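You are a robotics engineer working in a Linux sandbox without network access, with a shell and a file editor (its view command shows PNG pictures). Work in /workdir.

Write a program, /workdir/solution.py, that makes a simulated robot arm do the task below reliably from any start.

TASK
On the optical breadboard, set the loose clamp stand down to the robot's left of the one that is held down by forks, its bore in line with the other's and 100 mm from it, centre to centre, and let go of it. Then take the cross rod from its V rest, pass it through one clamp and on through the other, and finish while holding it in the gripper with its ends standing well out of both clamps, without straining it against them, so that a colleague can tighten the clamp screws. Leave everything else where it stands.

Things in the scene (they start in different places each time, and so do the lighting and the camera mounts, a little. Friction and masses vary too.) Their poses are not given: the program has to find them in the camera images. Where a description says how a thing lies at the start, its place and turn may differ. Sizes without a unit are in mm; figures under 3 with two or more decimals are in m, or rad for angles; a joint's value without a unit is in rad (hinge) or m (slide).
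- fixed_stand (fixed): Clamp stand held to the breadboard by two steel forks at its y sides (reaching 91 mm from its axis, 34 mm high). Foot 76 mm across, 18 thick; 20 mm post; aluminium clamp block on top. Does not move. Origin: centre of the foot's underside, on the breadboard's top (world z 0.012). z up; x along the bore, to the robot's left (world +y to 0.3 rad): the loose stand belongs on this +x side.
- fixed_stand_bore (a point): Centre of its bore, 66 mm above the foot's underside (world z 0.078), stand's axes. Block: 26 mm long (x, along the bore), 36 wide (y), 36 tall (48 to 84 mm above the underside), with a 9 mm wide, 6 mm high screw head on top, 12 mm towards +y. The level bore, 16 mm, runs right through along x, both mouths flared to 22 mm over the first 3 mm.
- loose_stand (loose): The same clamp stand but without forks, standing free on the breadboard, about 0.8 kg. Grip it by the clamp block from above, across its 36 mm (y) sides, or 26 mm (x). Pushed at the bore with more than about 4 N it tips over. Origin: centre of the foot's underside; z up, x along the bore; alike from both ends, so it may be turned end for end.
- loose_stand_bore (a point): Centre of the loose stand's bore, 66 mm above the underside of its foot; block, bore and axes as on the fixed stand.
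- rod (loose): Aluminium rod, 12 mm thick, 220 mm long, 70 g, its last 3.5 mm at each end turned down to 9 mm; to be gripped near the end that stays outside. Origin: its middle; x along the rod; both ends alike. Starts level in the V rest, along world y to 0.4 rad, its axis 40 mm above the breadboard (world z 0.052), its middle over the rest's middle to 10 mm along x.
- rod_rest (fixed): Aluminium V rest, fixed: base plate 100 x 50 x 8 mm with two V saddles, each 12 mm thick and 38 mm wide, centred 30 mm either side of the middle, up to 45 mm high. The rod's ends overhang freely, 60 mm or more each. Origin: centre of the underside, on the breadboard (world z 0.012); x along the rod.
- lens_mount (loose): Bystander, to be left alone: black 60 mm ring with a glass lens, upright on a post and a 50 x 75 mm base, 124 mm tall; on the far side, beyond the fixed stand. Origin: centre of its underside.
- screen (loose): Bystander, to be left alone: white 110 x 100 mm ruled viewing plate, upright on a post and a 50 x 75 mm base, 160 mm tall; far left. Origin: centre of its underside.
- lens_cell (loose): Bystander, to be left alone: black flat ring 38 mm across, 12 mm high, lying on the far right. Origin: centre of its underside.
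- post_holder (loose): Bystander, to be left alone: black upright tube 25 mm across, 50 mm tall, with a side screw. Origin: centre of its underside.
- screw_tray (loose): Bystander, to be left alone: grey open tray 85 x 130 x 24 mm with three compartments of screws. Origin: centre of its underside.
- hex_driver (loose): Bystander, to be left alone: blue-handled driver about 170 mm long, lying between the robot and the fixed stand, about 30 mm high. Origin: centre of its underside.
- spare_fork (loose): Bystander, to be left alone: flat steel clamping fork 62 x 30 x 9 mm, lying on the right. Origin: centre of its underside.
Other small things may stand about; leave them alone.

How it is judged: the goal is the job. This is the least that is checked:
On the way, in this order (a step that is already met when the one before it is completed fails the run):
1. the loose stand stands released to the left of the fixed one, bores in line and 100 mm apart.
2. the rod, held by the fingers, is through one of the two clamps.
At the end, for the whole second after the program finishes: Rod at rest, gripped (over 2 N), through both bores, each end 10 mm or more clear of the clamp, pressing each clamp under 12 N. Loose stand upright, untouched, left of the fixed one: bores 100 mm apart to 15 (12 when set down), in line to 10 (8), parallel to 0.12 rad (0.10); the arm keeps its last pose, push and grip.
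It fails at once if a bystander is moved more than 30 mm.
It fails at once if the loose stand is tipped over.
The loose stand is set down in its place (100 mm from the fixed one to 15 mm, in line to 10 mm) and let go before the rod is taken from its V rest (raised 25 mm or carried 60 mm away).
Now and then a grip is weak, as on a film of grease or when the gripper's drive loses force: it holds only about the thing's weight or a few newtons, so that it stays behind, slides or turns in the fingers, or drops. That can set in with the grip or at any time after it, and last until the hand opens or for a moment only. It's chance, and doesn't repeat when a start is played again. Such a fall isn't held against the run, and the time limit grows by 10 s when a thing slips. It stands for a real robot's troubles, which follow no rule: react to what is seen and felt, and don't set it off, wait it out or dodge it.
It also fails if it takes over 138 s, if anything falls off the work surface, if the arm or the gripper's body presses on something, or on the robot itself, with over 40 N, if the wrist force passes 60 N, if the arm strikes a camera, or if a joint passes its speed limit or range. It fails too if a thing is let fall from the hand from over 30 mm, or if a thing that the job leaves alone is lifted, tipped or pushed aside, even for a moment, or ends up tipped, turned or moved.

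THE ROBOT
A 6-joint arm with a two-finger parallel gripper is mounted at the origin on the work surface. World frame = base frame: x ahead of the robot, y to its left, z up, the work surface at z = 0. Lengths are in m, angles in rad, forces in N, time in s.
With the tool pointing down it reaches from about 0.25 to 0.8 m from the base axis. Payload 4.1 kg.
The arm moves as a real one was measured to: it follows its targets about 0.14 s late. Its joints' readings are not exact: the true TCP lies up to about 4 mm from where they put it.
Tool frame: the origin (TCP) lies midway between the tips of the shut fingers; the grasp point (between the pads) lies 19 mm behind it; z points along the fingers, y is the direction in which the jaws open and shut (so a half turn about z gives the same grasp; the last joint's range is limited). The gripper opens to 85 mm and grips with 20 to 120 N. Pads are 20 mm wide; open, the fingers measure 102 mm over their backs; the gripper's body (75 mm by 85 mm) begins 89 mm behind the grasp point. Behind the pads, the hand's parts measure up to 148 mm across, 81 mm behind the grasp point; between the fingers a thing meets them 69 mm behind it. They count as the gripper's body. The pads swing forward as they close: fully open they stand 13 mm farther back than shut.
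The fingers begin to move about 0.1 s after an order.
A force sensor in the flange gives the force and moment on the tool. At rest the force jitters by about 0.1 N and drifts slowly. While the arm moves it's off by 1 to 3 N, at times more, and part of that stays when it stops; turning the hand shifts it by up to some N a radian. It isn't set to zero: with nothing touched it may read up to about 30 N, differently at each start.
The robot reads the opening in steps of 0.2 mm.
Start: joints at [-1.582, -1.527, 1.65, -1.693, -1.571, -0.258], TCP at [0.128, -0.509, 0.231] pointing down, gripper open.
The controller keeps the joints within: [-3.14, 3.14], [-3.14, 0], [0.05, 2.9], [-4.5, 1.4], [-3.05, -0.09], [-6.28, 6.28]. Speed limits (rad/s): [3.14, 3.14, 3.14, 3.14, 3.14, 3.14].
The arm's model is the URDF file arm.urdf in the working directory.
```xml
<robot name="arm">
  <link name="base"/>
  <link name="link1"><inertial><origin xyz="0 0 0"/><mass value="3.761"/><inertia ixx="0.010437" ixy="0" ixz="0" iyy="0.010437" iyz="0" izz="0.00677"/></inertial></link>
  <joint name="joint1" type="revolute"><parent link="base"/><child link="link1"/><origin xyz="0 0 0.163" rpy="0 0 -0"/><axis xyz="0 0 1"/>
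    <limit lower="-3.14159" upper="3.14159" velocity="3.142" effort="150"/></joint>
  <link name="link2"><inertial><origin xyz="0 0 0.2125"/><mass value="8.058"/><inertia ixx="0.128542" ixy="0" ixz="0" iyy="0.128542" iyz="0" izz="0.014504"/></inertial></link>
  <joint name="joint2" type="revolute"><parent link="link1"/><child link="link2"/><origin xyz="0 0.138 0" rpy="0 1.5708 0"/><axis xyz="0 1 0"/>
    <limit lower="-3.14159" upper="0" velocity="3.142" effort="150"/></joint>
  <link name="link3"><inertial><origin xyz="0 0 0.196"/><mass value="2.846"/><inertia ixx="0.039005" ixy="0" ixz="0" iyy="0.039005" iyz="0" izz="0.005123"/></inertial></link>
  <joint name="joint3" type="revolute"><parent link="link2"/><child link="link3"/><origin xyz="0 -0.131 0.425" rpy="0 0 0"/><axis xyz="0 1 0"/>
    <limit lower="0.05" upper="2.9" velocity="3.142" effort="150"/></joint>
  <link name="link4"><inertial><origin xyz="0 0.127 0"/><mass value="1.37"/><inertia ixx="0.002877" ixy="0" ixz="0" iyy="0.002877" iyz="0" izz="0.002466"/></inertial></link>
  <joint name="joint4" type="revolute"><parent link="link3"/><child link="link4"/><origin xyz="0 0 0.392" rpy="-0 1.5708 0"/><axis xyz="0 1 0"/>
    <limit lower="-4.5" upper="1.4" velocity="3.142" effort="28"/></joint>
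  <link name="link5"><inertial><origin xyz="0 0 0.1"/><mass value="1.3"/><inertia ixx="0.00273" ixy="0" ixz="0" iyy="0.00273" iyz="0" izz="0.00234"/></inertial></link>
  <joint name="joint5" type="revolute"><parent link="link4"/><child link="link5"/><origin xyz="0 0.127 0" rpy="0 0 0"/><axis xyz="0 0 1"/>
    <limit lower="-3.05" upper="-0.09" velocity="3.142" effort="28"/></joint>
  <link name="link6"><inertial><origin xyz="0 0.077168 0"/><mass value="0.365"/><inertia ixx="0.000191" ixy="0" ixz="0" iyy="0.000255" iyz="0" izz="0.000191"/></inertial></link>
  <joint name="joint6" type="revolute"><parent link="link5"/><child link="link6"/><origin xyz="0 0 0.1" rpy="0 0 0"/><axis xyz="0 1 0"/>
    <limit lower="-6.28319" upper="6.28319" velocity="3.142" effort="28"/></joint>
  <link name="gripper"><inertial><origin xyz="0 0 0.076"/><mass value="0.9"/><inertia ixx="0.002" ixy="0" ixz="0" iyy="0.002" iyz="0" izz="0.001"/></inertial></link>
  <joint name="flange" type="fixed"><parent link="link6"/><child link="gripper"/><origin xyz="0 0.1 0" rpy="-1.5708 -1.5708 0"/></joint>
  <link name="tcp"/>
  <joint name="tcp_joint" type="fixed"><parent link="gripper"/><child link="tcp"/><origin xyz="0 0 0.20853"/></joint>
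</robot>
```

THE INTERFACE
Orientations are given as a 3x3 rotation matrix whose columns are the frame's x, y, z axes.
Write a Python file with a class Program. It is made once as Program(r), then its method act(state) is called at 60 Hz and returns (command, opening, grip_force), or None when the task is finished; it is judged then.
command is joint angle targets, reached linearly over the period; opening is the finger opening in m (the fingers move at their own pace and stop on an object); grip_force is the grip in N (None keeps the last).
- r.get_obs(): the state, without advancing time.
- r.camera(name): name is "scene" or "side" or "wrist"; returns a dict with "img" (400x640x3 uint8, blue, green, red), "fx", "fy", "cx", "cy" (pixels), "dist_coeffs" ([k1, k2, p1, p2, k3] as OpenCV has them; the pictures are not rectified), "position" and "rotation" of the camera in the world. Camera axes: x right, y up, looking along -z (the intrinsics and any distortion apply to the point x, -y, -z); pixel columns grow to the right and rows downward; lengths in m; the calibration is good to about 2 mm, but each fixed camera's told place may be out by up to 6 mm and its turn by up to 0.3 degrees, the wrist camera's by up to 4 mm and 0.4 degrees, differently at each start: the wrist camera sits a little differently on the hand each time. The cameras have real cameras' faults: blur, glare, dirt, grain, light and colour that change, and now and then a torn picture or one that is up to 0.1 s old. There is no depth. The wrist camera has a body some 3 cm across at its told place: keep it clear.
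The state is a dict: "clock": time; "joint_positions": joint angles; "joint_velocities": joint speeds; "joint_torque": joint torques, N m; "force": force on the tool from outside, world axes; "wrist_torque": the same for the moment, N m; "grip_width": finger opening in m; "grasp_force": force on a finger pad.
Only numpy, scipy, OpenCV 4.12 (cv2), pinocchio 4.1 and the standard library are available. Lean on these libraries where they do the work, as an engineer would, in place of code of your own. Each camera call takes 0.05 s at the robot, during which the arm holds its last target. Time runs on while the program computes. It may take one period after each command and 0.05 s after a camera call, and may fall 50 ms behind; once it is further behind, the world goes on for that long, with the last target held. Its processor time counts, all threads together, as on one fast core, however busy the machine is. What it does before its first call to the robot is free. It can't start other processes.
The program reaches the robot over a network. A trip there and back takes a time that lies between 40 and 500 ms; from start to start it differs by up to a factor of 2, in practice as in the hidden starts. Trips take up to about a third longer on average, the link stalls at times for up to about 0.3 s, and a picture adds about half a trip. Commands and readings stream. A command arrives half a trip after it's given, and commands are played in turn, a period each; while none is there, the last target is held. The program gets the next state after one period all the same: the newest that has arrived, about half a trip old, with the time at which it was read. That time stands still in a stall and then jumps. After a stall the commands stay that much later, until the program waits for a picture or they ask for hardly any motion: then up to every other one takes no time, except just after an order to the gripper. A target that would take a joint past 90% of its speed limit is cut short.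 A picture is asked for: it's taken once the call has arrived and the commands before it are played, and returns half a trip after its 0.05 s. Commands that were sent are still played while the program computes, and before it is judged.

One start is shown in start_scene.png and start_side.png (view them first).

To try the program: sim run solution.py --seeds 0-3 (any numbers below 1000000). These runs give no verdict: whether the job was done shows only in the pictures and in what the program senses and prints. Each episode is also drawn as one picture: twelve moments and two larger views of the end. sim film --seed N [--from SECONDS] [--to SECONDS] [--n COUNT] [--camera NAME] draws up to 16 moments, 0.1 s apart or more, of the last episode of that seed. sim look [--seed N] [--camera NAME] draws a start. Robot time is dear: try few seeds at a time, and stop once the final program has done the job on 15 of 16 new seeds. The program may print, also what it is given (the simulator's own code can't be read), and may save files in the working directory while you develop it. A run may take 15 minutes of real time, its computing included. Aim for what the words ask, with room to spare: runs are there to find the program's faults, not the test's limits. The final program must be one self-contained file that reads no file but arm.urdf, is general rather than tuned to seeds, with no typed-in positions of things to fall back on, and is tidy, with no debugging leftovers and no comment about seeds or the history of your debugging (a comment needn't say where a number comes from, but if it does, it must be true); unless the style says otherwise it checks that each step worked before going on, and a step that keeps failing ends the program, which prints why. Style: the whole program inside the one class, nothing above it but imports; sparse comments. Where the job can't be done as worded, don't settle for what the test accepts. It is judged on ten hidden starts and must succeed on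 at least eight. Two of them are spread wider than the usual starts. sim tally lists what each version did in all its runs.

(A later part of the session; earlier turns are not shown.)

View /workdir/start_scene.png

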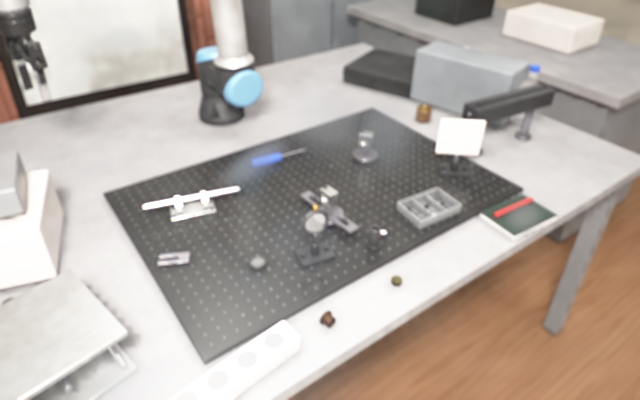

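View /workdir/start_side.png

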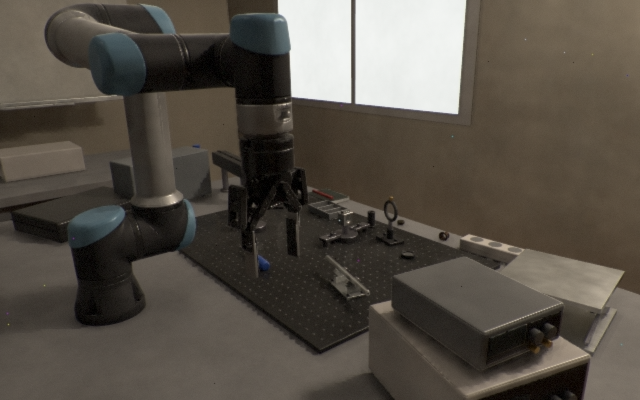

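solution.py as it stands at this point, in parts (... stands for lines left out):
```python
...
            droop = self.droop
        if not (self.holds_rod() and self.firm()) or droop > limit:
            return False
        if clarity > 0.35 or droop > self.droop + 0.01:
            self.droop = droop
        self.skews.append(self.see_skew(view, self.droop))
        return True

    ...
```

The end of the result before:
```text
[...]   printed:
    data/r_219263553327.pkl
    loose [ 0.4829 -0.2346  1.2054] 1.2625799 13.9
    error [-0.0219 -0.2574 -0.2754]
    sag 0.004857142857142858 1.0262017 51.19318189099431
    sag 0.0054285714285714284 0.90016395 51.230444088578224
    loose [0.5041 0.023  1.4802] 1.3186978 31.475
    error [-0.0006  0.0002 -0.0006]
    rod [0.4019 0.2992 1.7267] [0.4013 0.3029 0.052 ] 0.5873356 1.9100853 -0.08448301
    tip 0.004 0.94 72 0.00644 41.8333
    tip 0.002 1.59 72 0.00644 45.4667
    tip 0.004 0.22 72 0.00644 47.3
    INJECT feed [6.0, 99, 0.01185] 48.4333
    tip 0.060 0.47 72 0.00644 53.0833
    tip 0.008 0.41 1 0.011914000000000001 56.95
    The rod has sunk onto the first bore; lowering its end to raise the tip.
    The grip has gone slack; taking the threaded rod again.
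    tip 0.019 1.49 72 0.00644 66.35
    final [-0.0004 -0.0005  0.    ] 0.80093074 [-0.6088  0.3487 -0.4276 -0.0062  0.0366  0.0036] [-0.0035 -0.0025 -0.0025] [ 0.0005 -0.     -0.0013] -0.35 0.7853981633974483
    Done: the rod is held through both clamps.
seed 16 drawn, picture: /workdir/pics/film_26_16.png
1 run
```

```bash
cd /workdir; python3 - <<'E'
s=open('solution.py').read()
a='''        if clarity > 0.35 or droop > self.droop + 0.01:
            self.droop = droop
'''
assert a in s
s=s.replace(a,'''        if clarity > (0.35 if abs(droop - self.droop) < 0.008 else 0.7) or droop > self.droop + 0.02:
            self.droop = max(droop, -0.005)
''')
open('dev/debug_version.py','w').write(s)
open('solution.py','w').write(''.join(l for l in s.splitlines(True) if '#DBG' not in l))
E
sed -n 1,470p solution.py
```

```bash
cd /workdir; sed -n '471,$p' solution.py; awk 'length>120{print FILENAME": "FNR" "length}' solution.py
```

```text
from collections import deque
from types import SimpleNamespace

import cv2
import numpy as np
import pinocchio as pin
from scipy.optimize import least_squares
from scipy.spatial.transform import Rotation


class Program:
    """Lines the loose clamp stand up with the fixed one and threads the rod through both.

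    All places are in the frame of the breadboard's hole grid, against which the wrist pictures
    refine the joint offsets and the camera mount. A hand pose is (x, y, z, heading, tilt, roll) of
    the pinch point between the pads; a thing's pose is (x, y, heading). The rod is held with the
    hand leaning back, which brings its tip into the wrist camera's view.
    """

    class Failed(Exception):
        pass

    RATE, CELL = 60, 0.002
    BOARD, HOLE_PITCH = 0.012, 0.025
    FOOT_TOP, FORK_TOP, BORE, BLOCK_TOP, REST_AXIS = 0.030, 0.0385, 0.078, 0.096, 0.052
    SPACING, HALF_BLOCK, FOOT_RADIUS = 0.100, 0.013, 0.038
    HALF_ROD, ROD_RADIUS = 0.110, 0.006
    PINCH, REACH = 0.012, 0.200
    LEANS = np.radians([45, 37, 30, 22, 10])
    STAND_HOLD, STAND_LIFT = 0.072, 0.055
    STAND_GRIP, ROD_GRIP = 50.0, 70.0
    CARRY_HEIGHT, DANGLE_HEIGHT = 0.15, 0.32
    OPEN, STANDOFF = 0.085, -0.040
    UP = np.array([0, 0, 1.0, 0, 0, 0])
    # Half sizes along tool x and y, and from where to where behind the TCP
    HAND_BOXES = [(0.011, 0.036, 0, 0.05), (0.02, 0.06, 0.04, 0.08), (0.02, 0.074, 0.07, 0.125),
                  (0.0375, 0.0425, 0.108, 0.21)]
    # Pixels of the wrist picture that the open hand covers
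    HAND_OUTLINE = [(0, 318), (120, 296), (160, 270), (228, 222), (250, 222), (250, 345), (390, 345),
                    (390, 222), (415, 222), (485, 270), (520, 296), (640, 318), (640, 400), (0, 400)]

    def __init__(self, r):
        cv2.setNumThreads(1)
        self.robot = r
        self.model = pin.buildModelFromUrdf("arm.urdf")
        self.data = self.model.createData()
        self.tcp = self.model.getFrameId("tcp")
        self.calibration = np.zeros(14)
        self.mount = self.lattice = None
        self.views = []
        self.state = r.get_obs()
        self.q = np.array(self.state["joint_positions"])
        self.opening, self.grip = self.OPEN, self.STAND_GRIP
        self.wrenches = deque(maxlen=6)
        self.fixed = self.loose = self.rest = self.goal = self.fixed_view = None
        self.driver = np.zeros((0, 2))
        self.middle = self.grasp = self.line = self.unloaded = None
        self.lean, self.roll = self.LEANS[0], 0.0
        self.droop, self.skews, self.nudge = 0.0, [], np.zeros(3)
        self.steps = self.job()

    def act(self, state):
        self.state = state
        self.wrenches.append(np.r_[state["force"], state["wrist_torque"]])
        try:
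            next(self.steps)
        except StopIteration:
            return None
        except self.Failed as reason:
            print("Stopped:", reason)
            return None
        return self.q, self.opening, self.grip

    # Kinematics

    def nominal(self, q):
        pin.framesForwardKinematics(self.model, self.data, q)
        return self.data.oMf[self.tcp].copy()

    def tool(self, q, calibration=None):
        c = self.calibration if calibration is None else calibration
        frame = self.nominal(q + c[:6])
        frame.translation[:2] += c[12:]
        return frame

    def eye(self, q, calibration=None):
        c = self.calibration if calibration is None else calibration
        return self.tool(q, c) * self.mount * pin.exp6(c[6:12])

    @staticmethod
    def at(place, z, heading, tilt=0.0, roll=0.0):
        return np.array([place[0], place[1], z, heading, tilt, roll])

    def frame(self, pose):
        turn = pin.rpy.rpyToMatrix(pose[5], 0, pose[3]) @ pin.rpy.rpyToMatrix(np.pi, -pose[4], 0)
        return pin.SE3(turn, pose[:3] + self.PINCH * turn[:, 2])

    def pose(self, q=None):
        q = self.q if q is None else np.array(q)
        frame = self.tool(q)
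        heading, roll, pitch = Rotation.from_matrix(frame.rotation * [1, -1, -1]).as_euler("ZXY")
        heading = self.nearest(heading, q[0] - q[5], 2 * np.pi)
        return np.r_[frame.translation - self.PINCH * frame.rotation[:, 2], heading, -pitch, roll]

    def solve(self, pose, q):
        goal = self.frame(pose)
        for _ in range(20):
            error = pin.log6(self.tool(q).actInv(goal)).vector
            if np.linalg.norm(error) < 1e-6:
                return q
            jacobian = pin.computeFrameJacobian(self.model, self.data, q + self.calibration[:6], self.tcp)
            q = q + np.linalg.solve(jacobian, error)
        raise self.Failed(f"the arm cannot reach {np.round(pose, 3)}")

    def in_reach(self, pose, elbow=0.5):
        q = np.array([0, -1.5, 1.9, -1.97, -np.pi / 2, -pose[3]])
        try:
            for step in np.linspace(self.pose(q), pose, 25):
                q = self.solve(step, q)
        except self.Failed:
            return False
        return elbow < q[2] < 2.8

    def raised(self, pose, height):
        """The pose at this height, or as near below it as the arm reaches."""
        options = [np.r_[pose[:2], z, pose[3:]] for z in np.linspace(height, 0.135, 7)]
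        return next((p for p in options if self.in_reach(p)), options[-1])

    @staticmethod
    def nearest(angle, reference, period):
        return reference + (angle - reference + period / 2) % period - period / 2

    @staticmethod
    def along(heading):
        return np.array([np.cos(heading), np.sin(heading)])

    # Motion and touch

    def wait(self, seconds, until=None):
        for _ in range(int(seconds * self.RATE)):
            yield
            if until and until():
                return True
        return False

    def move(self, *poses, speed=0.35, turn=1.7, stop=None):
        """Runs through the poses with rounded corners; returns True if stop() cut it short."""
        knots = np.array([self.pose(), *poses])
        legs = np.diff(knots, axis=0)
        spans = np.maximum(np.linalg.norm(legs[:, :3], axis=1) / speed, np.linalg.norm(legs[:, 3:], axis=1) / turn)
        times = np.r_[0, np.cumsum(spans + 1e-3)] * self.RATE
        window = np.hanning(int(min(12 + 70 * speed, 36)))
        ticks = np.arange(-len(window), times[-1] + len(window))
        path = [np.convolve(np.interp(ticks, times, k), window / window.sum(), "valid") for k in knots.T]
        for pose in np.transpose(path):
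            start, goal = self.q, self.solve(pose, self.q)
            count = int(np.abs(goal - start).max() * self.RATE / 2.3) + 1
            for share in np.arange(1, count + 1) / count:
                self.q = start + share * (goal - start)
                yield
                if stop and stop():
                    return True
        return False

    def arrived(self):
        return (np.abs(self.state["joint_positions"] - self.q).max() < 0.003
                and np.abs(self.state["joint_velocities"]).max() < 0.004)

    def feel_towards(self, pose, speed, touched):
        """A guarded move. Readings come late, so on a touch the arm goes back to where it was felt."""
        if not (yield from self.move(pose, speed=speed, stop=touched)):
            yield from self.wait(1.5, lambda: touched() or self.arrived())
            if not touched():
                return False
        yield from self.move(self.pose(self.state["joint_positions"]), speed=0.05)
        return True

    def wrench(self):
        return np.mean(self.wrenches, axis=0)

    def firm(self):
        return self.state["grasp_force"] > 0.5 * self.grip

    def close(self, grip, narrowest, widest):
        yield from self.wait(0.15)
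        self.opening, self.grip = 0.0, grip
        yield from self.wait(2.0, self.firm)
        yield from self.wait(0.15)
        return self.firm() and narrowest < self.state["grip_width"] < widest

    def release(self, opening):
        yield from self.wait(0.15)
        self.opening = opening
        if not (yield from self.wait(3.0, lambda: self.state["grip_width"] > min(opening - 0.01, 0.045))):
            raise self.Failed("the gripper does not open")

    # Pictures and calibration

    def unpack(self, shot, q):
        grey = cv2.cvtColor(shot["img"], cv2.COLOR_BGR2GRAY).astype(np.float32)
        matrix = np.array([[shot["fx"], 0, shot["cx"]], [0, shot["fy"], shot["cy"]], [0, 0, 1]])
        told = pin.SE3(np.array(shot["rotation"]) * [1, -1, -1], np.array(shot["position"]))
        if self.mount is None:
            self.mount = self.nominal(q).actInv(told)
        clear = np.ones(grey.shape, np.float32)
        if self.opening == self.OPEN:
            cv2.fillPoly(clear, [np.array(self.HAND_OUTLINE)], 0)
        return SimpleNamespace(img=shot["img"], grey=grey, matrix=matrix, lens=np.array(shot["dist_coeffs"]), q=q,
                               clear=clear, eye=self.eye(q), slopes={})

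    @staticmethod
    def project(view, points):
        local = (points - view.eye.translation).astype(np.float32) @ view.eye.rotation.astype(np.float32)
        depth = np.maximum(local[..., 2], 1e-3)
        x, y = local[..., 0] / depth, local[..., 1] / depth
        r2 = np.minimum(x * x + y * y, 1.5)
        k1, k2, p1, p2, k3 = view.lens.astype(np.float32)
        gain = 1 + r2 * (k1 + r2 * (k2 + r2 * k3))
        fx, _, cx, _, fy, cy = view.matrix[:2].astype(np.float32).ravel()
        return (fx * (x * gain + 2 * p1 * x * y + p2 * (r2 + 2 * x * x)) + cx,
                fy * (y * gain + 2 * p2 * x * y + p1 * (r2 + 2 * y * y)) + cy)

    @staticmethod
    def rays(view, pixels):
        flat = cv2.undistortPoints(np.array(pixels, float).reshape(-1, 1, 2), view.matrix, view.lens)[:, 0]
        return np.c_[flat, np.ones(len(flat))]

    @staticmethod
    def on_plane(eye, rays, height):
        rays = rays @ eye.rotation.T
        return eye.translation + rays * (height - eye.translation[2]) / rays[:, 2:]

    def spots(self, view):
        size = max(1.0, 0.72 / view.eye.translation[2])
        blob = cv2.GaussianBlur(view.grey, (0, 0), size) - cv2.GaussianBlur(view.grey, (0, 0), 2 * size)
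        peaks = (blob == cv2.dilate(blob, np.ones((9, 9)))) & (blob > 1) & (view.clear > 0)
        y, x = np.array(np.nonzero(peaks[4:-4, 4:-4])) + 4
        dx, dy = (blob[y, x + 1] - blob[y, x - 1]) / 2, (blob[y + 1, x] - blob[y - 1, x]) / 2
        xx, yy = blob[y, x + 1] + blob[y, x - 1] - 2 * blob[y, x], blob[y + 1, x] + blob[y - 1, x] - 2 * blob[y, x]
        xy = (blob[y + 1, x + 1] + blob[y - 1, x - 1] - blob[y + 1, x - 1] - blob[y - 1, x + 1]) / 4
        keep = xx * yy - xy ** 2 > 0.19 * (xx + yy) ** 2
        return np.c_[x[keep] - dx[keep] / xx[keep], y[keep] - dy[keep] / yy[keep]]

    def register(self, view):
        """Finds the camera's pose from the hole grid and recalibrates; False if the grid is not seen."""
        pixels = self.spots(view)
        if len(pixels) < 40:
            return False
        rays, eye, pitch = self.rays(view, pixels), view.eye.copy(), self.HOLE_PITCH
        places = self.on_plane(eye, rays, self.BOARD)
        phase = np.angle(np.exp(2j * np.pi * places[:, :2] / pitch).sum(axis=0)) * pitch / (2 * np.pi)
        lattice = self.lattice if self.views else phase
        eye.translation[:2] -= self.nearest(phase - lattice, 0, pitch)
        for tolerance in (0.005, 0.003, 0.0015, 0.001, 0.001):
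            places = self.on_plane(eye, rays, self.BOARD)
            holes = np.c_[self.nearest(lattice, places[:, :2], pitch), places[:, 2]]
            keep = np.linalg.norm(holes - places, axis=1) < tolerance
            if keep.sum() < 30:
                return False
            back = eye.inverse()
            seen, jacobian = cv2.projectPoints(holes[keep] @ back.rotation.T + back.translation, np.zeros(3),
                                               np.zeros(3), view.matrix, view.lens)
            misfit = pixels[keep] - seen[:, 0]
            weight = np.repeat((1 + (misfit ** 2).sum(axis=1) / (500 * tolerance) ** 2) ** -0.5, 2)
            jacobian = -jacobian[:, [3, 4, 5, 0, 1, 2]] * weight[:, None]
            eye = eye * pin.exp6(np.linalg.lstsq(jacobian, misfit.ravel() * weight, rcond=None)[0])
        spread = 0.5 ** 2 * np.linalg.inv(jacobian.T @ jacobian) + np.diag([5e-5] * 3 + [1e-4] * 3) ** 2
        view.measured, view.weight, view.holes = eye, np.linalg.cholesky(np.linalg.inv(spread)).T, holes[keep]
        self.lattice = lattice
        self.views.append(view)

        def misfits(c):
            terms = [v.weight @ pin.log6(v.measured.actInv(self.eye(v.q, c))).vector for v in self.views]
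            return np.concatenate([*terms, c / 0.004])

        self.calibration = least_squares(misfits, self.calibration, x_scale=1e-3, loss="soft_l1", f_scale=2,
                                         max_nfev=25).x
        for v in self.views:
            v.eye = self.eye(v.q)
        return True

    def snap(self):
        yield from self.wait(0.35)
        for _ in range(4):
            shot = self.robot.camera("wrist")
            yield from self.wait(0.1)
            if np.abs(self.state["joint_velocities"]).max() < 0.01:
                return self.unpack(shot, np.array(self.state["joint_positions"]))
        raise self.Failed("the arm does not come to rest")

    def look(self, *poses):
        if poses:
            yield from self.move(*poses)
        for _ in range(2):
            view = yield from self.snap()
            if self.register(view) or len(self.views) > 4:
                return view
        raise self.Failed("the breadboard's holes cannot be seen")

    def over(self, place, heading, short=0.0, height=0.19):
        """The upright hand pose that has the camera above a place, or some way short of it."""
        return self.at(place[:2] - (self.mount.translation[0] + short) * self.along(heading), height, heading)

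    # Finding things by their edges

    @staticmethod
    def segments(*ends, count=10):
        """Points on straight edges, and the edges' directions."""
        a, b = np.array(ends, float).transpose(1, 0, 2)
        share = np.linspace(0.08, 0.92, count)[:, None, None]
        direction = (b - a) / np.linalg.norm(b - a, axis=1, keepdims=True)
        return np.hstack([(a + share * (b - a)).reshape(-1, 3), np.tile(direction, (count, 1))])

    def rectangle(self, x, y, z, count=10):
        corners = [(x, y, z), (-x, y, z), (-x, -y, z), (x, -y, z)]
        return self.segments(*zip(corners, corners[1:] + corners[:1]), count=count)

    def foot_edges(self):
        a = np.linspace(0, 2 * np.pi, 60, endpoint=False)
        return np.c_[0.0376 * np.cos(a), 0.0376 * np.sin(a), 0 * a + self.FOOT_TOP, -np.sin(a), np.cos(a), 0 * a]

    def block_edges(self):
        return self.rectangle(0.0127, 0.0177, self.BLOCK_TOP, 12)

    def stand_edges(self):
        return np.vstack([self.foot_edges(), self.block_edges()])

    def fork_edges(self):
        z = self.FORK_TOP
        path = np.array([(0.015, 0.04, z), (0.015, 0.0915, z), (-0.015, 0.0915, z), (-0.015, 0.04, z)])
        return np.vstack([self.segments(*zip(p, p[1:])) for p in (path, path * [-1, -1, 1])])

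    def tray_edges(self):
        top = self.BOARD + 0.024
        # The compartments are darker than their walls, so their edges run the other way
        wells = [self.rectangle(0.0197, 0.040, top, 8) * [1, 1, 1, -1, -1, -1] + [x, 0, 0, 0, 0, 0]
                 for x in (-0.0425, 0, 0.0425)]
        return np.vstack([self.rectangle(0.065, 0.0425, top, 24), *wells])

    def plate_edges(self):
        return self.rectangle(0.050, 0.025, self.BOARD + 0.008, 24)

    @staticmethod
    def slope_field(grey, blur):
        """The brightness gradient, scaled by its size round about so that faint edges count too."""
        smooth = cv2.GaussianBlur(grey, (0, 0), blur)
        slope = np.dstack([cv2.Sobel(smooth, -1, 1, 0), cv2.Sobel(smooth, -1, 0, 1)]) / 8
        level = cv2.GaussianBlur(np.hypot(slope[..., 0], slope[..., 1]), (0, 0), 2.5 * blur)
        return slope / (level + 2 / blur)[..., None]

    def evidence(self, view, points, directions, blur, reverse=0.3):
        """How clearly each point lies on an edge that runs along its direction, bright on the left."""
        if blur not in view.slopes:
            view.slopes[blur] = self.slope_field(view.grey, blur) * view.clear[..., None]
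        u, v = self.project(view, points)
        du, dv = np.subtract(self.project(view, points + 1e-3 * directions), (u, v))
        gx, gy = cv2.remap(view.slopes[blur], u, v, cv2.INTER_CUBIC).transpose(2, 0, 1)
        across = gx * dv - gy * du
        return (np.maximum(across, -reverse * across) - np.abs(gx * du + gy * dv)) / (np.hypot(du, dv) + 1e-9)

    def match(self, views, edges, poses, blur=0.8):
        """Mean edge evidence for each pose (x, y, heading), with its height above the board if given."""
        poses = np.atleast_2d(poses)
        c, s = np.cos(poses[:, 2:3]), np.sin(poses[:, 2:3])
        points, directions = (np.dstack([c * x - s * y, s * x + c * y, 0 * c + z])
                              for x, y, z in (edges.T[:3], edges.T[3:]))
        points[..., :2] += poses[:, None, :2]
        points[..., 2] += poses[:, 3:].sum(axis=1, keepdims=True)
        return np.mean([self.evidence(v, points, directions, blur).mean(axis=1) for v in views], axis=0)

    @staticmethod
    def climb(score, start, reach, levels=4):
        """Coarse-to-fine grid search for the highest score(candidates, blur)."""
        best, reach = np.array(start, float), np.array(reach, float)
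        for level in range(levels):
            steps = np.linspace(-1, 1, 5 if level else 9)
            grid = np.meshgrid(*[steps * r if r else [0] for r in reach])
            candidates = best + np.stack(grid, axis=-1).reshape(-1, len(best))
            scores = score(candidates, 0.8 if level else 1.4)
            best, reach = candidates[np.argmax(scores)], reach / (2.5 if level else 3.5)
        return best, scores.max()

    def fit(self, views, edges, start, reach):
        return self.climb(lambda poses, blur: self.match(views, edges, poses, blur), start, reach, 5)

    def plan_view(self, views, height):
        """The pictures laid onto a level plane over the board: x, y, and (grey, seen) for each."""
        low, high = self.board_extent() + [[-0.007], [0.007]]
        x, y = np.meshgrid(*[np.arange(a, b, self.CELL) for a, b in zip(low, high)])
        layers = []
        for view in views:
            pixels = self.project(view, np.dstack([x, y, 0 * x + height]))
            layers.append((cv2.remap(view.grey, *pixels, cv2.INTER_LINEAR, borderMode=cv2.BORDER_REPLICATE),
                           cv2.erode(cv2.remap(view.clear, *pixels, cv2.INTER_NEAREST), np.ones((5, 5)))))
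        return x, y, layers

    def board_extent(self):
        return np.percentile(np.vstack([v.holes[:, :2] for v in self.views]), [0.5, 99.5], axis=0)

    def scan(self, views, edges, headings, count):
        """Seeks a flat outline all over the board; returns the best few poses."""
        x, y, layers = self.plan_view(views, edges[0, 2])
        slopes = [self.slope_field(grey, 0.8) @ [1, 1j] * seen for grey, seen in layers]
        field = sum(s ** 2 / (np.abs(s) + 1e-6) for s in slopes) / (sum(seen for _, seen in layers) + 0.3)
        field = field.astype(np.complex64)
        half = int(np.hypot(edges[:, 0], edges[:, 1]).max() / self.CELL) + 2
        scores = []
        for heading in headings:
            at = (edges[:, :2] @ [1, 1j]) * np.exp(1j * heading) / self.CELL + half * (1 + 1j)
            kernel = np.zeros((2 * half + 1, 2 * half + 1), np.complex64)
            np.add.at(kernel, (np.rint(at.imag).astype(int), np.rint(at.real).astype(int)),
                      -((edges[:, 3:5] @ [1, 1j]) * np.exp(1j * heading)) ** 2 / len(edges))
            scores.append(sum(cv2.filter2D(part(field), -1, part(kernel), borderType=cv2.BORDER_CONSTANT)
                              for part in (np.real, np.imag)))
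        best, turned, found = np.max(scores, axis=0), np.argmax(scores, axis=0), []
        for _ in range(count):
            i = np.unravel_index(np.argmax(best), best.shape)
            found.append(np.array([x[i], y[i], headings[turned[i]]]))
            best[np.hypot(x - x[i], y - y[i]) < 0.07] = -np.inf
        return found

    def best_heading(self, views, edges, place):
        poses = np.array([(*place[:2], a) for a in np.arange(0, np.pi, 0.025)])
        scores = self.match(views, edges, poses, 1.4)
        return poses[np.argmax(scores)], scores.max()

    def match_end(self, view, ends, axes, blur):
        """Edge evidence for rod ends at the given points, pointing along the given axes."""
        side = np.cross(axes, ends - view.eye.translation)
        side /= np.linalg.norm(side, axis=1, keepdims=True)
        up = np.cross(side, axes)
        up *= np.sign(((view.eye.translation - ends) * up).sum(axis=1, keepdims=True))
        a = np.linspace(-0.9, 0.9, 9)[:, None, None]
        rim = ends + 0.0045 * (np.cos(a) * up + np.sin(a) * side)
        return self.evidence(view, rim, np.cos(a) * side - np.sin(a) * up, blur, 1).mean(axis=0)

    def find_driver(self, views):
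        """Points along the blue-handled driver, its shaft allowed for on either side."""
        points = []
        for view in views:
            blue, green, red = cv2.blur(view.img, (3, 3)).transpose(2, 0, 1).astype(float)
            rows, columns = np.nonzero((blue > 1.5 * red + 10) & (blue > 1.25 * green))
            if len(rows) > 100:
                points.append(self.on_plane(view.eye, self.rays(view, np.c_[columns, rows]), 0.03)[:, :2])
        if points:
            points = np.vstack(points)
            middle = np.median(points, axis=0)
            axis = np.linalg.svd(points[np.linalg.norm(points - middle, axis=1) < 0.06] - middle, False)[2][0]
            self.driver = middle + np.linspace(-0.12, 0.12, 17)[:, None] * axis

    def low_things(self):
        forks = self.fixed[:2] + np.linspace(-0.08, 0.08, 9)[:, None] * self.along(self.fixed[2] + np.pi / 2)
        rest = self.rest[:2] + np.linspace(-0.11, 0.11, 13)[:, None] * self.along(self.rest[2])
        return np.vstack([self.driver, forks, rest])

    def survey(self, shift=0.0):
        views = []
        for x, y in ((0.38, -0.22), (0.46, 0.0), (0.38, 0.22)):
            views.append((yield from self.look(self.at((x + shift, y), 0.39, 0, 0.1))))
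        return views

    def find_things(self):
        for shift in (0.0, 0.06):
            views = yield from self.survey(shift)
            feet = self.scan(views, self.foot_edges(), [0], 3)
            fixed, forked = max((self.best_heading(views, self.fork_edges(), f) for f in feet), key=lambda f: f[1])
            loose, footed = self.pick_foot(views, feet, fixed)
            plates = self.scan(views, self.plate_edges(), np.pi / 2 + np.arange(-0.6, 0.61, 0.05), 3)
            rest, plated = max((self.fit(views, self.plate_edges(), p, (0.003, 0.003, 0.03)) for p in plates),
                               key=lambda p: p[1])
```

```text
            if forked > 0.3 and footed > 0.3 and plated > 0.3:
                self.fixed, self.loose, self.rest = fixed, np.r_[loose[:2], fixed[2]], rest
                self.find_driver(views)
                return
        raise self.Failed("the two stands and the V rest cannot all be found")

    def pick_foot(self, views, feet, fixed):
        fits = [self.fit(views, self.foot_edges(), foot, (0.004, 0.004, 0)) for foot in feet
                if np.linalg.norm(foot[:2] - fixed[:2]) > 0.05]
        return max(fits, key=lambda f: f[1])

    def measure_fixed(self, views):
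        edges = np.vstack([self.stand_edges(), self.fork_edges()])
        self.fixed, score = self.fit([self.fixed_view, *views], edges, self.fixed, (0.004, 0.004, 0.04))
        if score < 0.3:
            raise self.Failed("the fixed stand cannot be measured")

    def measure_loose(self):
        for lost in (False, True):
            if lost:
                views = yield from self.survey()
                self.loose[:2] = self.pick_foot(views, self.scan(views, self.foot_edges(), [0], 3), self.fixed)[0][:2]
            first = yield from self.look(self.over(self.loose, self.loose[2], 0.04))
            foot, score = self.pick_foot([first], self.scan([first], self.foot_edges(), [0], 3), self.fixed)
            if score < 0.4:
                continue
            views = [first]
            for needed in (1.0, 0.4):
                rough = self.best_heading(views, self.block_edges(), foot)[0]
                self.loose, score = self.fit(views, self.stand_edges(), rough, (0.003, 0.003, 0.05))
                self.loose[2] = self.nearest(self.loose[2], self.fixed[2], np.pi)
                if score > needed:
                    return views
                if len(views) == 1:
                    views.append((yield from self.look(self.over(foot, self.loose[2]))))
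        raise self.Failed("the loose stand is not seen standing upright")

    # The loose stand

    def plan_place(self, views):
        """The loose stand's place, eased off the screw tray by a few millimetres at most."""
        half = np.array([0.065, 0.0425])
        rim = self.tray_edges()
        trays = [self.fit(views, rim, p, (0.004, 0.004, 0.05)) for p in self.scan(views, rim, np.arange(0, np.pi, 0.06), 3)]
        tray, score = max(trays, key=lambda t: t[1])
        bore, aside = self.along(self.fixed[2]), self.along(self.fixed[2] + np.pi / 2)
        shifts = sorted(((a, b) for a in np.linspace(-0.003, 0.003, 7) for b in np.linspace(-0.002, 0.002, 5)),
                        key=np.linalg.norm)
        for a, b in shifts:
            place = self.fixed[:2] + (self.SPACING + a) * bore + b * aside
            local = [(place - tray[:2]) @ self.along(tray[2] + turn) for turn in (0, np.pi / 2)]
            gap = np.linalg.norm(np.maximum(np.abs(local) - half, 0)) - self.FOOT_RADIUS
            if score < 0.6 or gap > 0.001:
                if a or b:
                    print(f"The stand goes {1000 * np.hypot(a, b):.0f} mm off its place to miss the screw tray.")
                return np.r_[place, self.fixed[2]]
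        raise self.Failed("the screw tray, which is to be left alone, stands in the loose stand's place")

    def stand_route(self, start, goal):
        """Corner points of a way round the fixed clamp that passes over as little as possible."""
        centre, low_things = self.fixed[:2], self.low_things()
        routes = [[]] + [[(x, centre[1] + y) for y in ys] for x in np.arange(0.31, centre[0] - 0.08, 0.015)
                         for ys in ([-0.05], [0.05], [0.12], [-0.07, 0.09], [-0.16, 0.09], [-0.16, 0.16])]

        def cost(route):
            knots = np.array([start, *route, goal])
            lengths = np.r_[0, np.cumsum(np.linalg.norm(np.diff(knots, axis=0), axis=1))]
            points = np.transpose([np.interp(np.arange(0, lengths[-1] + 0.004, 0.004), lengths, k) for k in knots.T])
            gaps = np.linalg.norm(points[:, None] - low_things, axis=2).min(axis=1) - self.FOOT_RADIUS
            crowding = np.maximum(0.09 - np.linalg.norm(points - centre, axis=1), 0)
            return np.sum(1 + 8 * np.clip((0.025 - gaps) / 0.02, 0, 1) + 2e4 * crowding)

        return min(routes, key=cost)

    def stand_sag(self):
        """How far the stand has slid down in the fingers; None if it is not seen there."""
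        view = yield from self.snap()
        hand = self.pose(view.q)

        def score(shifts, blur):
            places = hand[:2] + shifts[:, :1] * self.along(hand[3])
            poses = np.c_[places, np.full(len(shifts), hand[3]), hand[2] - self.STAND_HOLD - shifts[:, 1]]
            return self.match([view], self.stand_edges(), poses, blur)

        fits = [self.climb(score, (0, sag), (0.004, 0.005), 3) for sag in (0, 0.01, 0.02, 0.03)]
        (_, sag), quality = max(fits, key=lambda f: f[1])
        return sag if quality > 0.2 else None

    def holds_stand(self):
        return self.state["grip_width"] > 0.028 and self.state["grasp_force"] > 0.5

    def stand_gone(self):
        """Also notes where the stand was last felt."""
        if self.holds_stand():
            self.loose = self.pose(self.state["joint_positions"])[[0, 1, 3]]
        return not self.holds_stand()

    def put_stand_down(self, place, sag):
        if not self.stand_gone():
            hover = 0.035 if sag is None else 0.0035 + 1.1 * max(sag, 0)
            loaded = self.wrench()[2]

            def landed():
                return self.wrench()[2] - loaded > 4

            if not (yield from self.move(self.at(place, self.STAND_HOLD + hover, place[2]), speed=0.07, stop=landed)):
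                yield from self.feel_towards(self.at(place, self.STAND_HOLD - 0.001, place[2]), 0.004, landed)
        yield from self.release(self.OPEN)
        hand = self.pose()
        yield from self.move(self.at(hand, 0.15, hand[3]), speed=0.2)

    def grip_stand(self, hold):
        """Grips the stand and feels whether it comes up with the hand."""
        for _ in range(3):
            yield from self.wait(1.5, self.arrived)
            free = self.wrench()[2]
            if (yield from self.close(self.STAND_GRIP, 0.028, 0.040)):
                yield from self.move(hold + 0.006 * self.UP, speed=0.04)
                yield from self.wait(1.5, self.arrived)
                if self.firm() and free - self.wrench()[2] > 4:
                    return True
            print("The grip on the stand is poor; taking it again.")
            yield from self.release(0.065)
            yield from self.move(hold, speed=0.05)
        return False

    def shift_stand(self, goal):
        start, top = self.loose, self.STAND_HOLD + self.STAND_LIFT
        above, hold = self.at(start, 0.15, start[2]), self.at(start, self.STAND_HOLD, start[2])
        self.opening = 0.065
        yield from self.move(above)
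        yield from self.move(hold, speed=0.15)
        if not (yield from self.grip_stand(hold)):
            self.opening = self.OPEN
            yield from self.move(above, speed=0.2)
            return
        yield from self.move(self.at(start, top, start[2]), speed=0.1)
        sag = yield from self.stand_sag()
        if not (self.holds_stand() and self.firm() and (sag or 0) < 0.013):
            print("The stand slipped as it was lifted; taking it again.")
            yield from self.put_stand_down(start, sag)
            return
        route = [*self.stand_route(start[:2], goal[:2]), goal]
        headings = np.linspace(start[2], goal[2], len(route) + 1)[1:]
        if (yield from self.move(*[self.at(p, top, h) for p, h in zip(route, headings)], speed=0.22,
                                 stop=self.stand_gone)):
            print("The stand fell from the fingers.")
            goal = self.pose()[[0, 1, 3]]
        yield from self.put_stand_down(goal, (yield from self.stand_sag()))

    def place_stand(self):
        for _ in range(5):
            views = yield from self.measure_loose()
            error = self.loose - self.goal
            lengthwise, aside = (abs(error[:2] @ self.along(self.goal[2] + a)) for a in (0, np.pi / 2))
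            if lengthwise < 0.005 and aside < 0.003 and abs(error[2]) < 0.06:
                self.measure_fixed(views[:1])
                self.line = np.arctan2(self.loose[1] - self.fixed[1], self.loose[0] - self.fixed[0])
                return
            yield from self.shift_stand(self.goal)
        raise self.Failed("the loose stand cannot be set down in its place")

    # The rod in the hand

    def held_rod(self, view, droops, skews):
        """The pinch point and the rod's directions when it points down and aside by the given angles."""
        frame = self.tool(view.q)
        pitch = self.lean + np.asarray(droops)
        axes = np.stack(np.broadcast_arrays(np.cos(pitch), skews, np.sin(pitch)), axis=-1) @ frame.rotation.T
        return frame.translation - self.PINCH * frame.rotation[:, 2], axes

    def skew(self):
        return np.median(self.skews) if self.skews else 0.0

    def match_sides(self, view, spine, axes):
        """Edge evidence for the held rod's left and right sides beside points on its axis."""
        side = self.ROD_RADIUS * self.tool(view.q).rotation[:, 1]
        return np.array([self.evidence(view, spine + s * side, axes, 0.6, 1).mean(axis=0) for s in (-1, 1)])

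    def see_skew(self, view, droop):
        skews = np.linspace(-0.01, 0.01, 41)
        pinch, axes = self.held_rod(view, droop, skews)
        sides = self.match_sides(view, pinch + np.linspace(0.07, self.REACH - 0.006, 60)[:, None, None] * axes, axes)
        return skews[np.argmax(sides.min(axis=0) + 0.3 * sides.sum(axis=0))]

    def see_tip(self, view, least=-0.02, most=0.85):
        """The droop at which the rod's lengthwise stripes end in a rim, and how clear that rim is."""
        droops = np.arange(least, most, 0.002)
        pinch, axes = self.held_rod(view, droops, self.skew())
        tips = pinch + self.REACH * axes
        rim = self.match_end(view, tips, axes, 0.8)
        rim[self.project(view, tips)[1] < 10] = 0
        sides = self.match_sides(view, tips[None], axes).min(axis=0)
        shaft = np.minimum(0.3 * np.clip(sides, 0, 1) - rim - 0.08, 0.12)
        behind = np.r_[np.cumsum(shaft[::-1])[::-1][6:], np.zeros(6)]
        best = np.argmax(rim + 0.3 * behind + 0.3 * (np.abs(droops - self.droop) < 0.007))
        return droops[best], rim[best]

    def tip_in_view(self):
        return self.lean + self.droop > np.radians(43)

    def holds_rod(self):
        return self.state["grip_width"] > 0.002

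    def rod_sits_well(self, limit):
        """Measures the rod in the hand; False if it is gone, loose, or has turned by over the limit."""
        view = yield from self.snap()
        droop, clarity = self.see_tip(view)
        if not self.tip_in_view() and clarity < 0.35:
            droop = self.droop
        if not (self.holds_rod() and self.firm()) or droop > limit:
            return False
        if clarity > (0.35 if abs(droop - self.droop) < 0.008 else 0.7) or droop > self.droop + 0.02:
            self.droop = max(droop, -0.005)
        self.skews.append(self.see_skew(view, self.droop))
        return True

    # The rod in its rest

    def rod_grasp(self, middle, heading):
        return self.at(middle[:2] - (self.REACH - self.HALF_ROD) * self.along(heading), self.REST_AXIS, heading,
                       self.lean)

    def hand_room(self, pose):
        """The gap between the hand and the two clamp blocks, or its overhang where tall things may stand."""
        block = [(x, y, z) for x in (-0.013, 0.013) for y in (-0.018, 0, 0.018) for z in (0.06, 0.08, self.BLOCK_TOP)]
        block += [(x, y, 0.102) for x in (-0.004, 0.004) for y in (-0.015, 0.015)]
        points = np.vstack([block @ pin.rpy.rpyToMatrix(0, 0, s[2]).T + [*s[:2], 0] for s in (self.fixed, self.loose)])
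        frame = self.frame(pose)
        x, y, z = ((points - frame.translation) @ frame.rotation).T
        gaps = [np.linalg.norm(np.maximum([np.abs(x) - a, np.abs(y) - b, np.maximum(near + z, -z - far)], 0), axis=0)
                for a, b, near, far in self.HAND_BOXES]
        low, high = self.board_extent()
        tail = pose[:2] - 0.155 * frame.rotation[:2, 2]
        inside = min((tail - low).min(), (high - tail).min()) + 0.025
        off_far_left = ((low + (high - low) * [0.45, 0.72]) - tail).max()
        return min(np.min(gaps), inside, off_far_left)

    def plan_hold(self):
        """Chooses the lean, the rod's end and the roll; returns the heading to grip the rod at.

        For threading the hand is rolled towards the robot, for reach and to clear the tall things beyond.
        """
        for self.lean in self.LEANS:
            for self.roll in (-0.35, -0.45, -0.55, -0.7):
                if self.in_reach(self.threading(self.STANDOFF) + 0.055 * self.UP, 0.4):
                    break
            else:
                continue
            for heading in (self.rest[2], self.rest[2] + np.pi):
                grasp = self.rod_grasp(self.middle, heading)
                if self.hand_room(grasp) > 0.007 and self.in_reach(grasp + 0.11 * self.UP, 0.3):
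                    return heading
        raise self.Failed("there is no room for the hand to take and thread the rod")

    def measure_rod(self, views):
        """Finds the rod's place along the rest from its two ends; False if it is not there."""
        axis = np.r_[self.along(self.rest[2]), 0]
        middles = np.r_[self.rest[:2], self.REST_AXIS] + np.arange(-0.03, 0.03, 0.00025)[:, None] * axis

        def rims(places, out):
            return np.mean([self.match_end(v, places, np.tile(out, (len(places), 1)), 0.8) for v in views], axis=0)

        ends = [rims(middles + self.HALF_ROD * out, out) for out in (axis, -axis)]
        both = np.minimum(*ends) + 0.5 * np.add(*ends)
        self.middle = middles[np.argmax(both)]
        overhang = np.linspace(0.06, 0.10, 20)[:, None]
        stripes = -np.mean([rims(self.middle + overhang * out, out) for out in (axis, -axis)])
        return both.max() > 0.2 and stripes > 0.1

    def lift_rod(self):
        """Raises the rod a little; if it has slipped, lowers it again and returns False."""
        self.droop, self.skews = 0.003, []
        slack = yield from self.move(self.grasp + 0.02 * self.UP, speed=0.06, stop=lambda: not self.firm())
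        yield from self.wait(1.5, lambda: self.arrived() or not self.firm())
        sound = not slack and self.firm() and (yield from self.rod_sits_well(0.02))
        if sound and self.tip_in_view():
            return True
        # Where the tip is out of sight, a drooping rod is felt against the far saddle
        free = self.wrench()
        yield from self.move(self.grasp + 0.003 * self.UP, speed=0.04)
        yield from self.wait(1.5, self.arrived)
        return sound and np.linalg.norm((self.wrench() - free)[3:]) < 0.15

    def take_rod(self):
        """Lifts the rod off its rest, gripping anew if it slips; False if it is not in the rest."""
< truncated lines 287-298 >
...= self.rod_grasp(self.middle, heading), self.wrench()
            if (yield from self.move(self.grasp, speed=0.1, stop=lambda: np.linalg.norm((self.wrench() - free)[:3]) > 8)):
                raise self.Failed("something is in the way of the rod's end")
            if (yield from self.close(self.ROD_GRIP, 0.002, 0.014)) and (yield from self.lift_rod()):
                return True
            print("The rod slipped in its rest; taking it again.")
            yield from self.release(0.04)
            if not self.measure_rod([(yield from self.look(self.grasp + 0.05 * self.UP))]):
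                yield from self.leave_rod()
                return False
        raise self.Failed("the rod keeps slipping")

    def leave_rod(self):
        yield from self.release(0.04)
        yield from self.move(self.raised(self.pose(), 0.19), speed=0.2)
        self.opening = self.OPEN

    def carry(self, goal, height, stop=None):
        """Up and across to above the goal, turning with the arm drawn in and passing this side of the stands."""
        route = [self.pose()]
        if abs(goal[3] - route[0][3]) > np.pi / 2:
            route.append((route[0] + goal) / 2)
            route[1][:2] = 0.42, np.clip((route[0] if route[0][1] > goal[1] else goal)[1], -0.25, 0.25)
        if route[-1][1] > self.fixed[1] > goal[1]:
            lane = np.clip(min(self.fixed[0], self.loose[0]) - 0.09, 0.32, max(route[-1][0], goal[0]))
            route += [np.r_[lane, y, 0, np.pi / 2, self.lean, 0]
                      for y in (min(route[-1][1], self.loose[1]), self.fixed[1] - 0.17)]
        return (yield from self.move(*[self.raised(p, height) for p in (*route, goal)], speed=0.35, turn=1.4, stop=stop))

    def return_rod(self):
        """Draws the rod, however it hangs, through the far saddle until it lies level in the rest."""
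        heading = self.grasp[3]
        notch = self.rest[:2] + 0.036 * self.along(heading)
        sweep = [self.at(notch + 0.022 * self.along(heading), self.REST_AXIS + 0.185, heading, self.lean)]
        for angle in np.linspace(np.pi / 2, 0.25, 9):
            length = self.REACH - 0.016 / np.sin(angle)
            sweep.append(self.at(notch - length * np.cos(angle) * self.along(heading),
                                 self.REST_AXIS + length * np.sin(angle), heading, self.lean))
        yield from self.carry(sweep[0], self.DANGLE_HEIGHT)
        yield from self.move(sweep[0], speed=0.15)
        free = self.wrench()
        if (yield from self.move(*sweep[1:], self.grasp + 0.01 * self.UP, speed=0.1,
                                 stop=lambda: np.linalg.norm((self.wrench() - free)[:3]) > 20)):
            raise self.Failed("the rod jams on its way back into the rest")
        yield from self.leave_rod()

    @staticmethod
    def rod_axes(rods):
        """Directions along and across rods given as (x, y, z, heading, slope)."""
        heading, slope = rods[:, 3], rods[:, 4]
        return (np.c_[np.cos(heading) * np.cos(slope), np.sin(heading) * np.cos(slope), np.sin(slope)],
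                np.c_[-np.sin(heading), np.cos(heading), 0 * heading])

    def match_streak(self, views, rods):
        """How well each rod pose covers a bright streak that stops at its ends."""
        axes, sides = self.rod_axes(rods)
        stations = np.linspace(-0.135, 0.135, 55)
        spine = rods[:, None, :3] + stations[:, None] * axes[:, None]
        on_rod = np.abs(stations) < self.HALF_ROD
        on_metal = np.any([np.hypot(*(spine[..., :2] - thing[:2]).T).T < 0.05
                           for thing in (self.fixed, self.loose, self.rest)], axis=0)
        total = 0
        for view in views:
            light = np.log(cv2.GaussianBlur(view.grey, (0, 0), 1) + 15)
            light[view.clear == 0] = np.nan
            left, *core, right = (cv2.remap(light, *self.project(view, spine + offset * sides[:, None]),
                                            cv2.INTER_LINEAR, borderValue=np.nan)
                                  for offset in (-0.01, -0.002, 0.002, 0.01))
            streak = np.maximum(np.tanh((np.mean(core, axis=0) - np.maximum(left, right)) / 0.4), 0)
            total += np.nan_to_num(np.where(on_rod, streak - 0.2 * ~on_metal, -streak * ~on_metal)).mean(axis=1)
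        return total / len(views)

    def fit_streak(self, views, rod, reach):
        """Refines a rod pose by shifts along, across and up, and by turns."""
        basis = np.eye(5)
        basis[:2, :3] = np.vstack(self.rod_axes(rod[None]))
        shift, score = self.climb(lambda shifts, _: self.match_streak(views, rod + shifts @ basis), np.zeros(5), reach, 3)
        return rod + shift @ basis, score

    def blank_driver(self, view):
        """Keeps the driver's shaft from being taken for the rod."""
        if len(self.driver):
            pixels = np.hstack(self.project(view, np.c_[self.driver, np.full(len(self.driver), 0.025)][:, None]))
            width = int(view.matrix[0, 0] * 0.026 / view.eye.translation[2])
            cv2.polylines(view.clear, [pixels.astype(np.int32)], False, 0, width)
        return view

    def find_fallen_rod(self):
        lying = self.BOARD + self.ROD_RADIUS
        views = yield from self.survey(0.03)
        self.find_driver(views)
        views = [self.blank_driver(view) for view in views]
        edges = self.segments(*[((-0.11, y, lying), (0.11, y, lying)) for y in (-0.004, -0.002, 0.002, 0.004)], count=40)
        fits = [self.fit_streak(views, np.r_[p[:2], lying, p[2], 0], (0.06, 0.008, 0, 0.06, 0))
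                for p in self.scan(views, edges, np.arange(0, np.pi, 0.05), 8)]
        fits.sort(key=lambda f: f[1])
        tilted = [self.fit_streak(views, rod, (0, 0.006, 0.016, 0.05, 0.24))[0] for rod, _ in fits[-3:]]
        rod, score = max((self.fit_streak(views, rod, (0.08, 0.002, 0, 0.01, 0)) for rod in tilted), key=lambda f: f[1])
        if score > 0.08:
            aside, views = 0.07 * self.along(rod[3] + np.pi / 2), []
            for place in (rod[:2] + aside, rod[:2] - aside):
                views.append(self.blank_driver((yield from self.look(self.over(place, rod[3], 0.0, 0.25)))))
            for reach in ((0, 0.012, 0.02, 0.06, 0.2), (0.04, 0.002, 0, 0.01, 0), (0, 0.003, 0.006, 0.02, 0.05)):
                rod, score = self.fit_streak(views, rod, reach)
        if score < 0.15:
            raise self.Failed("the rod cannot be found")
        # The streak is a highlight above the axis; a rod with an end near the board rests on it
        resting = lying + self.HALF_ROD * abs(np.sin(rod[4]))
        rod[2] = resting if rod[2] < resting + 0.012 else rod[2] - 0.004
        return rod

    def retrieve_rod(self):
        """Picks the rod up from where it fell and lays it in its rest."""
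        self.opening = self.OPEN
        yield from self.move(self.raised(self.pose(), 0.25))
        rod = yield from self.find_fallen_rod()
        axis = self.rod_axes(rod[None])[0][0]
        things = np.vstack([self.low_things(), self.fixed[:2], self.loose[:2]])

        def room(offset):
            return min(np.linalg.norm(things - rod[:2] - offset * axis[:2], axis=1).min(), 0.06)

        offset = max((0, 0.02, -0.02, 0.06, -0.06, 0.08, -0.08), key=room)
        place = rod[:3] + offset * axis
        hold = self.at(place, max(place[2], self.BOARD + self.PINCH + 0.0015), rod[3], rod[4])
        self.opening = 0.03
        yield from self.move(hold + 0.12 * self.UP, hold + 0.02 * self.UP, speed=0.15)
        yield from self.wait(1.5, self.arrived)
        free = self.wrench()
        yield from self.feel_towards(hold, 0.008, lambda: self.wrench()[2] - free[2] > 3)
        if (yield from self.close(self.ROD_GRIP, 0.002, 0.014)):
            outside = offset if abs(offset) > 0.03 else 0
            drawn = hold + np.r_[outside * axis[:2], 0.025, 0, 0, 0]
            heading = self.nearest(self.rest[2], rod[3], np.pi)
            lay = self.at(self.rest[:2] + outside * self.along(heading), self.REST_AXIS + hold[2] - place[2] + 0.005,
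                          heading)
            yield from self.move(drawn, speed=0.06)
            if not (yield from self.move(self.raised(drawn, self.CARRY_HEIGHT), self.raised(lay, self.CARRY_HEIGHT),
                                         speed=0.25, stop=lambda: not self.holds_rod())):
                yield from self.move(lay, speed=0.1)
        yield from self.leave_rod()

    # Threading

    def threading(self, depth):
        """The hand pose that has the rod on the bores' line, its tip this far past the fixed one's centre."""
        skew = self.skew()
        pose = self.at(self.fixed[:2] + (depth - self.REACH) * self.along(self.line), self.BORE,
                       self.line + skew / np.cos(self.roll), self.lean + self.droop + skew * np.tan(self.roll),
                       self.roll)
        pose[:3] += self.nudge
        return pose

    def strained(self):
        load = self.wrench() - self.unloaded
        return np.linalg.norm(load[:3]) > 3 or np.linalg.norm(load[3:]) > 0.55

    def sideways_push(self, load):
        """The part across the rod of a load on its tip. Moments are read about the last joint."""
        hand, axis = self.pose(), np.r_[self.along(self.line), 0]
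        self.tool(self.q)
        lever = hand[:3] + self.REACH * axis - self.data.oMi[6].translation
        trust = np.repeat([1, 10], 3)
        force = np.linalg.lstsq(np.vstack([np.eye(3), pin.skew(lever)]) * trust[:, None], load * trust, rcond=None)[0]
        return force - (force @ axis) * axis

    def advance(self, start, end, speed):
        """Feeds the rod on, giving way wherever it touches; False if it stays blocked."""
        for _ in range(4):
            loads = []

            def touched():
                loads.append(self.wrench() - self.unloaded)
                return self.strained()

            if not (yield from self.feel_towards(self.threading(end), speed, touched)):
                return True
            depth = (self.pose()[:2] - self.fixed[:2]) @ self.along(self.line) + self.REACH
            yield from self.move(self.threading(max(start, depth - 0.012)), speed=0.03, stop=lambda: touched() and False)
            push = self.sideways_push(max(loads, key=np.linalg.norm))
            push[2] += 0.2
            self.nudge += 0.0012 * push / max(np.linalg.norm(push), 0.6)
            yield from self.move(self.threading(max(start, depth - 0.012)), speed=0.03)
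            yield from self.wait(1.5, self.arrived)
            yield from self.wait(0.1)
        return False

    def enter(self, centre):
        """Creeps into the mouth of the clamp with this centre."""
        mouth = centre - self.HALF_BLOCK
        yield from self.move(self.threading(mouth - 0.005), speed=0.04, stop=self.strained)
        return (yield from self.advance(mouth - 0.005, mouth + 0.010, 0.0065))

    def feed_through(self):
        gap = np.linalg.norm(self.loose[:2] - self.fixed[:2])
        if not (yield from self.enter(0)):
            return False
        droop, clarity = self.see_tip((yield from self.snap()))
        if not self.holds_rod() or (droop > self.droop + 0.12 and (self.tip_in_view() or clarity > 0.35)):
            return False
        if not (yield from self.advance(-0.008, gap - 0.027, 0.04)):
            return False
        droop, clarity = self.see_tip((yield from self.snap()), self.droop - 0.01, self.droop + 0.04)
        sunk = clarity > 0.5 and droop > self.droop + 0.008
        lowered = np.zeros(3)
        if sunk or not self.firm():
            print("The rod has sunk onto the first bore; lowering its end to raise the tip.")
            self.droop = (droop if sunk else self.droop) + 0.011
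            lowered = 0.0028 * pin.rpy.rpyToMatrix(self.roll, 0, self.line)[:, 2]
        self.nudge -= lowered
        if not (yield from self.enter(gap)):
            return False
        self.nudge += lowered / 2
        return (yield from self.advance(gap - 0.008, gap / 2 + self.HALF_ROD - 0.001, 0.03))

    def confirm(self):
        for _ in range(3):
            if not self.firm():
                print("The grip has gone slack; taking the threaded rod again.")
                yield from self.release(0.03)
                yield from self.close(self.ROD_GRIP, 0.002, 0.014)
                yield from self.move(self.pose() + 0.001 * self.UP, speed=0.01)
            view = yield from self.snap()
            through = self.see_tip(view, self.droop - 0.02, self.droop + 0.028)[1] > 0.25 or not self.tip_in_view()
            if self.holds_rod() and self.firm() and through:
                stand, score = self.fit([view], self.stand_edges(), self.loose, (0.004, 0.004, 0))
                if score < 0.15:
                    raise self.Failed("the loose stand is no longer seen in its place")
                if np.linalg.norm((self.wrench() - self.unloaded)[:3]) > 6:
                    raise self.Failed("the rod is strained against the clamps")
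                return True
        return False

    def thread_rod(self):
        yield from self.carry(self.threading(self.STANDOFF), self.CARRY_HEIGHT, stop=lambda: not self.holds_rod())
        if not (yield from self.rod_sits_well(0.12)):
            return False
        for _ in range(2):
            yield from self.move(self.threading(self.STANDOFF), speed=0.2)
            if not (yield from self.rod_sits_well(0.12)):
                return False
            yield from self.move(self.threading(self.STANDOFF + 0.01), speed=0.05)
            yield from self.wait(1.5, self.arrived)
            self.unloaded = self.wrench()
            if (yield from self.feed_through()) and (yield from self.confirm()):
                return True
            if not self.holds_rod():
                break
            print("The rod does not go through; drawing it back.")
            yield from self.move(self.threading(self.STANDOFF), speed=0.05)
        return False

    def job(self):
        yield from self.find_things()
        self.fixed_view = yield from self.look(
            self.at(self.fixed[:2] - 0.11 * self.along(self.fixed[2]), 0.19, self.fixed[2], 0.5, -0.3))
        self.measure_fixed([])
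        self.goal = self.plan_place([self.fixed_view])
        for _ in range(4):
            yield from self.place_stand()
            if (yield from self.take_rod()) and (yield from self.thread_rod()):
                print("Done: the rod is held through both clamps.")
                return
            if self.opening == 0 and self.holds_rod():
                print("The rod has slipped; it goes back to its rest.")
                yield from self.return_rod()
            else:
                print("The rod is neither in the hand nor in its rest; looking for it.")
                yield from self.retrieve_rod()
        raise self.Failed("the rod cannot be taken and threaded")
solution.py: 514 124
solution.py: 769 122
solution.py: 795 121
solution.py: 844 122
solution.py: 860 121
solution.py: 946 121
```

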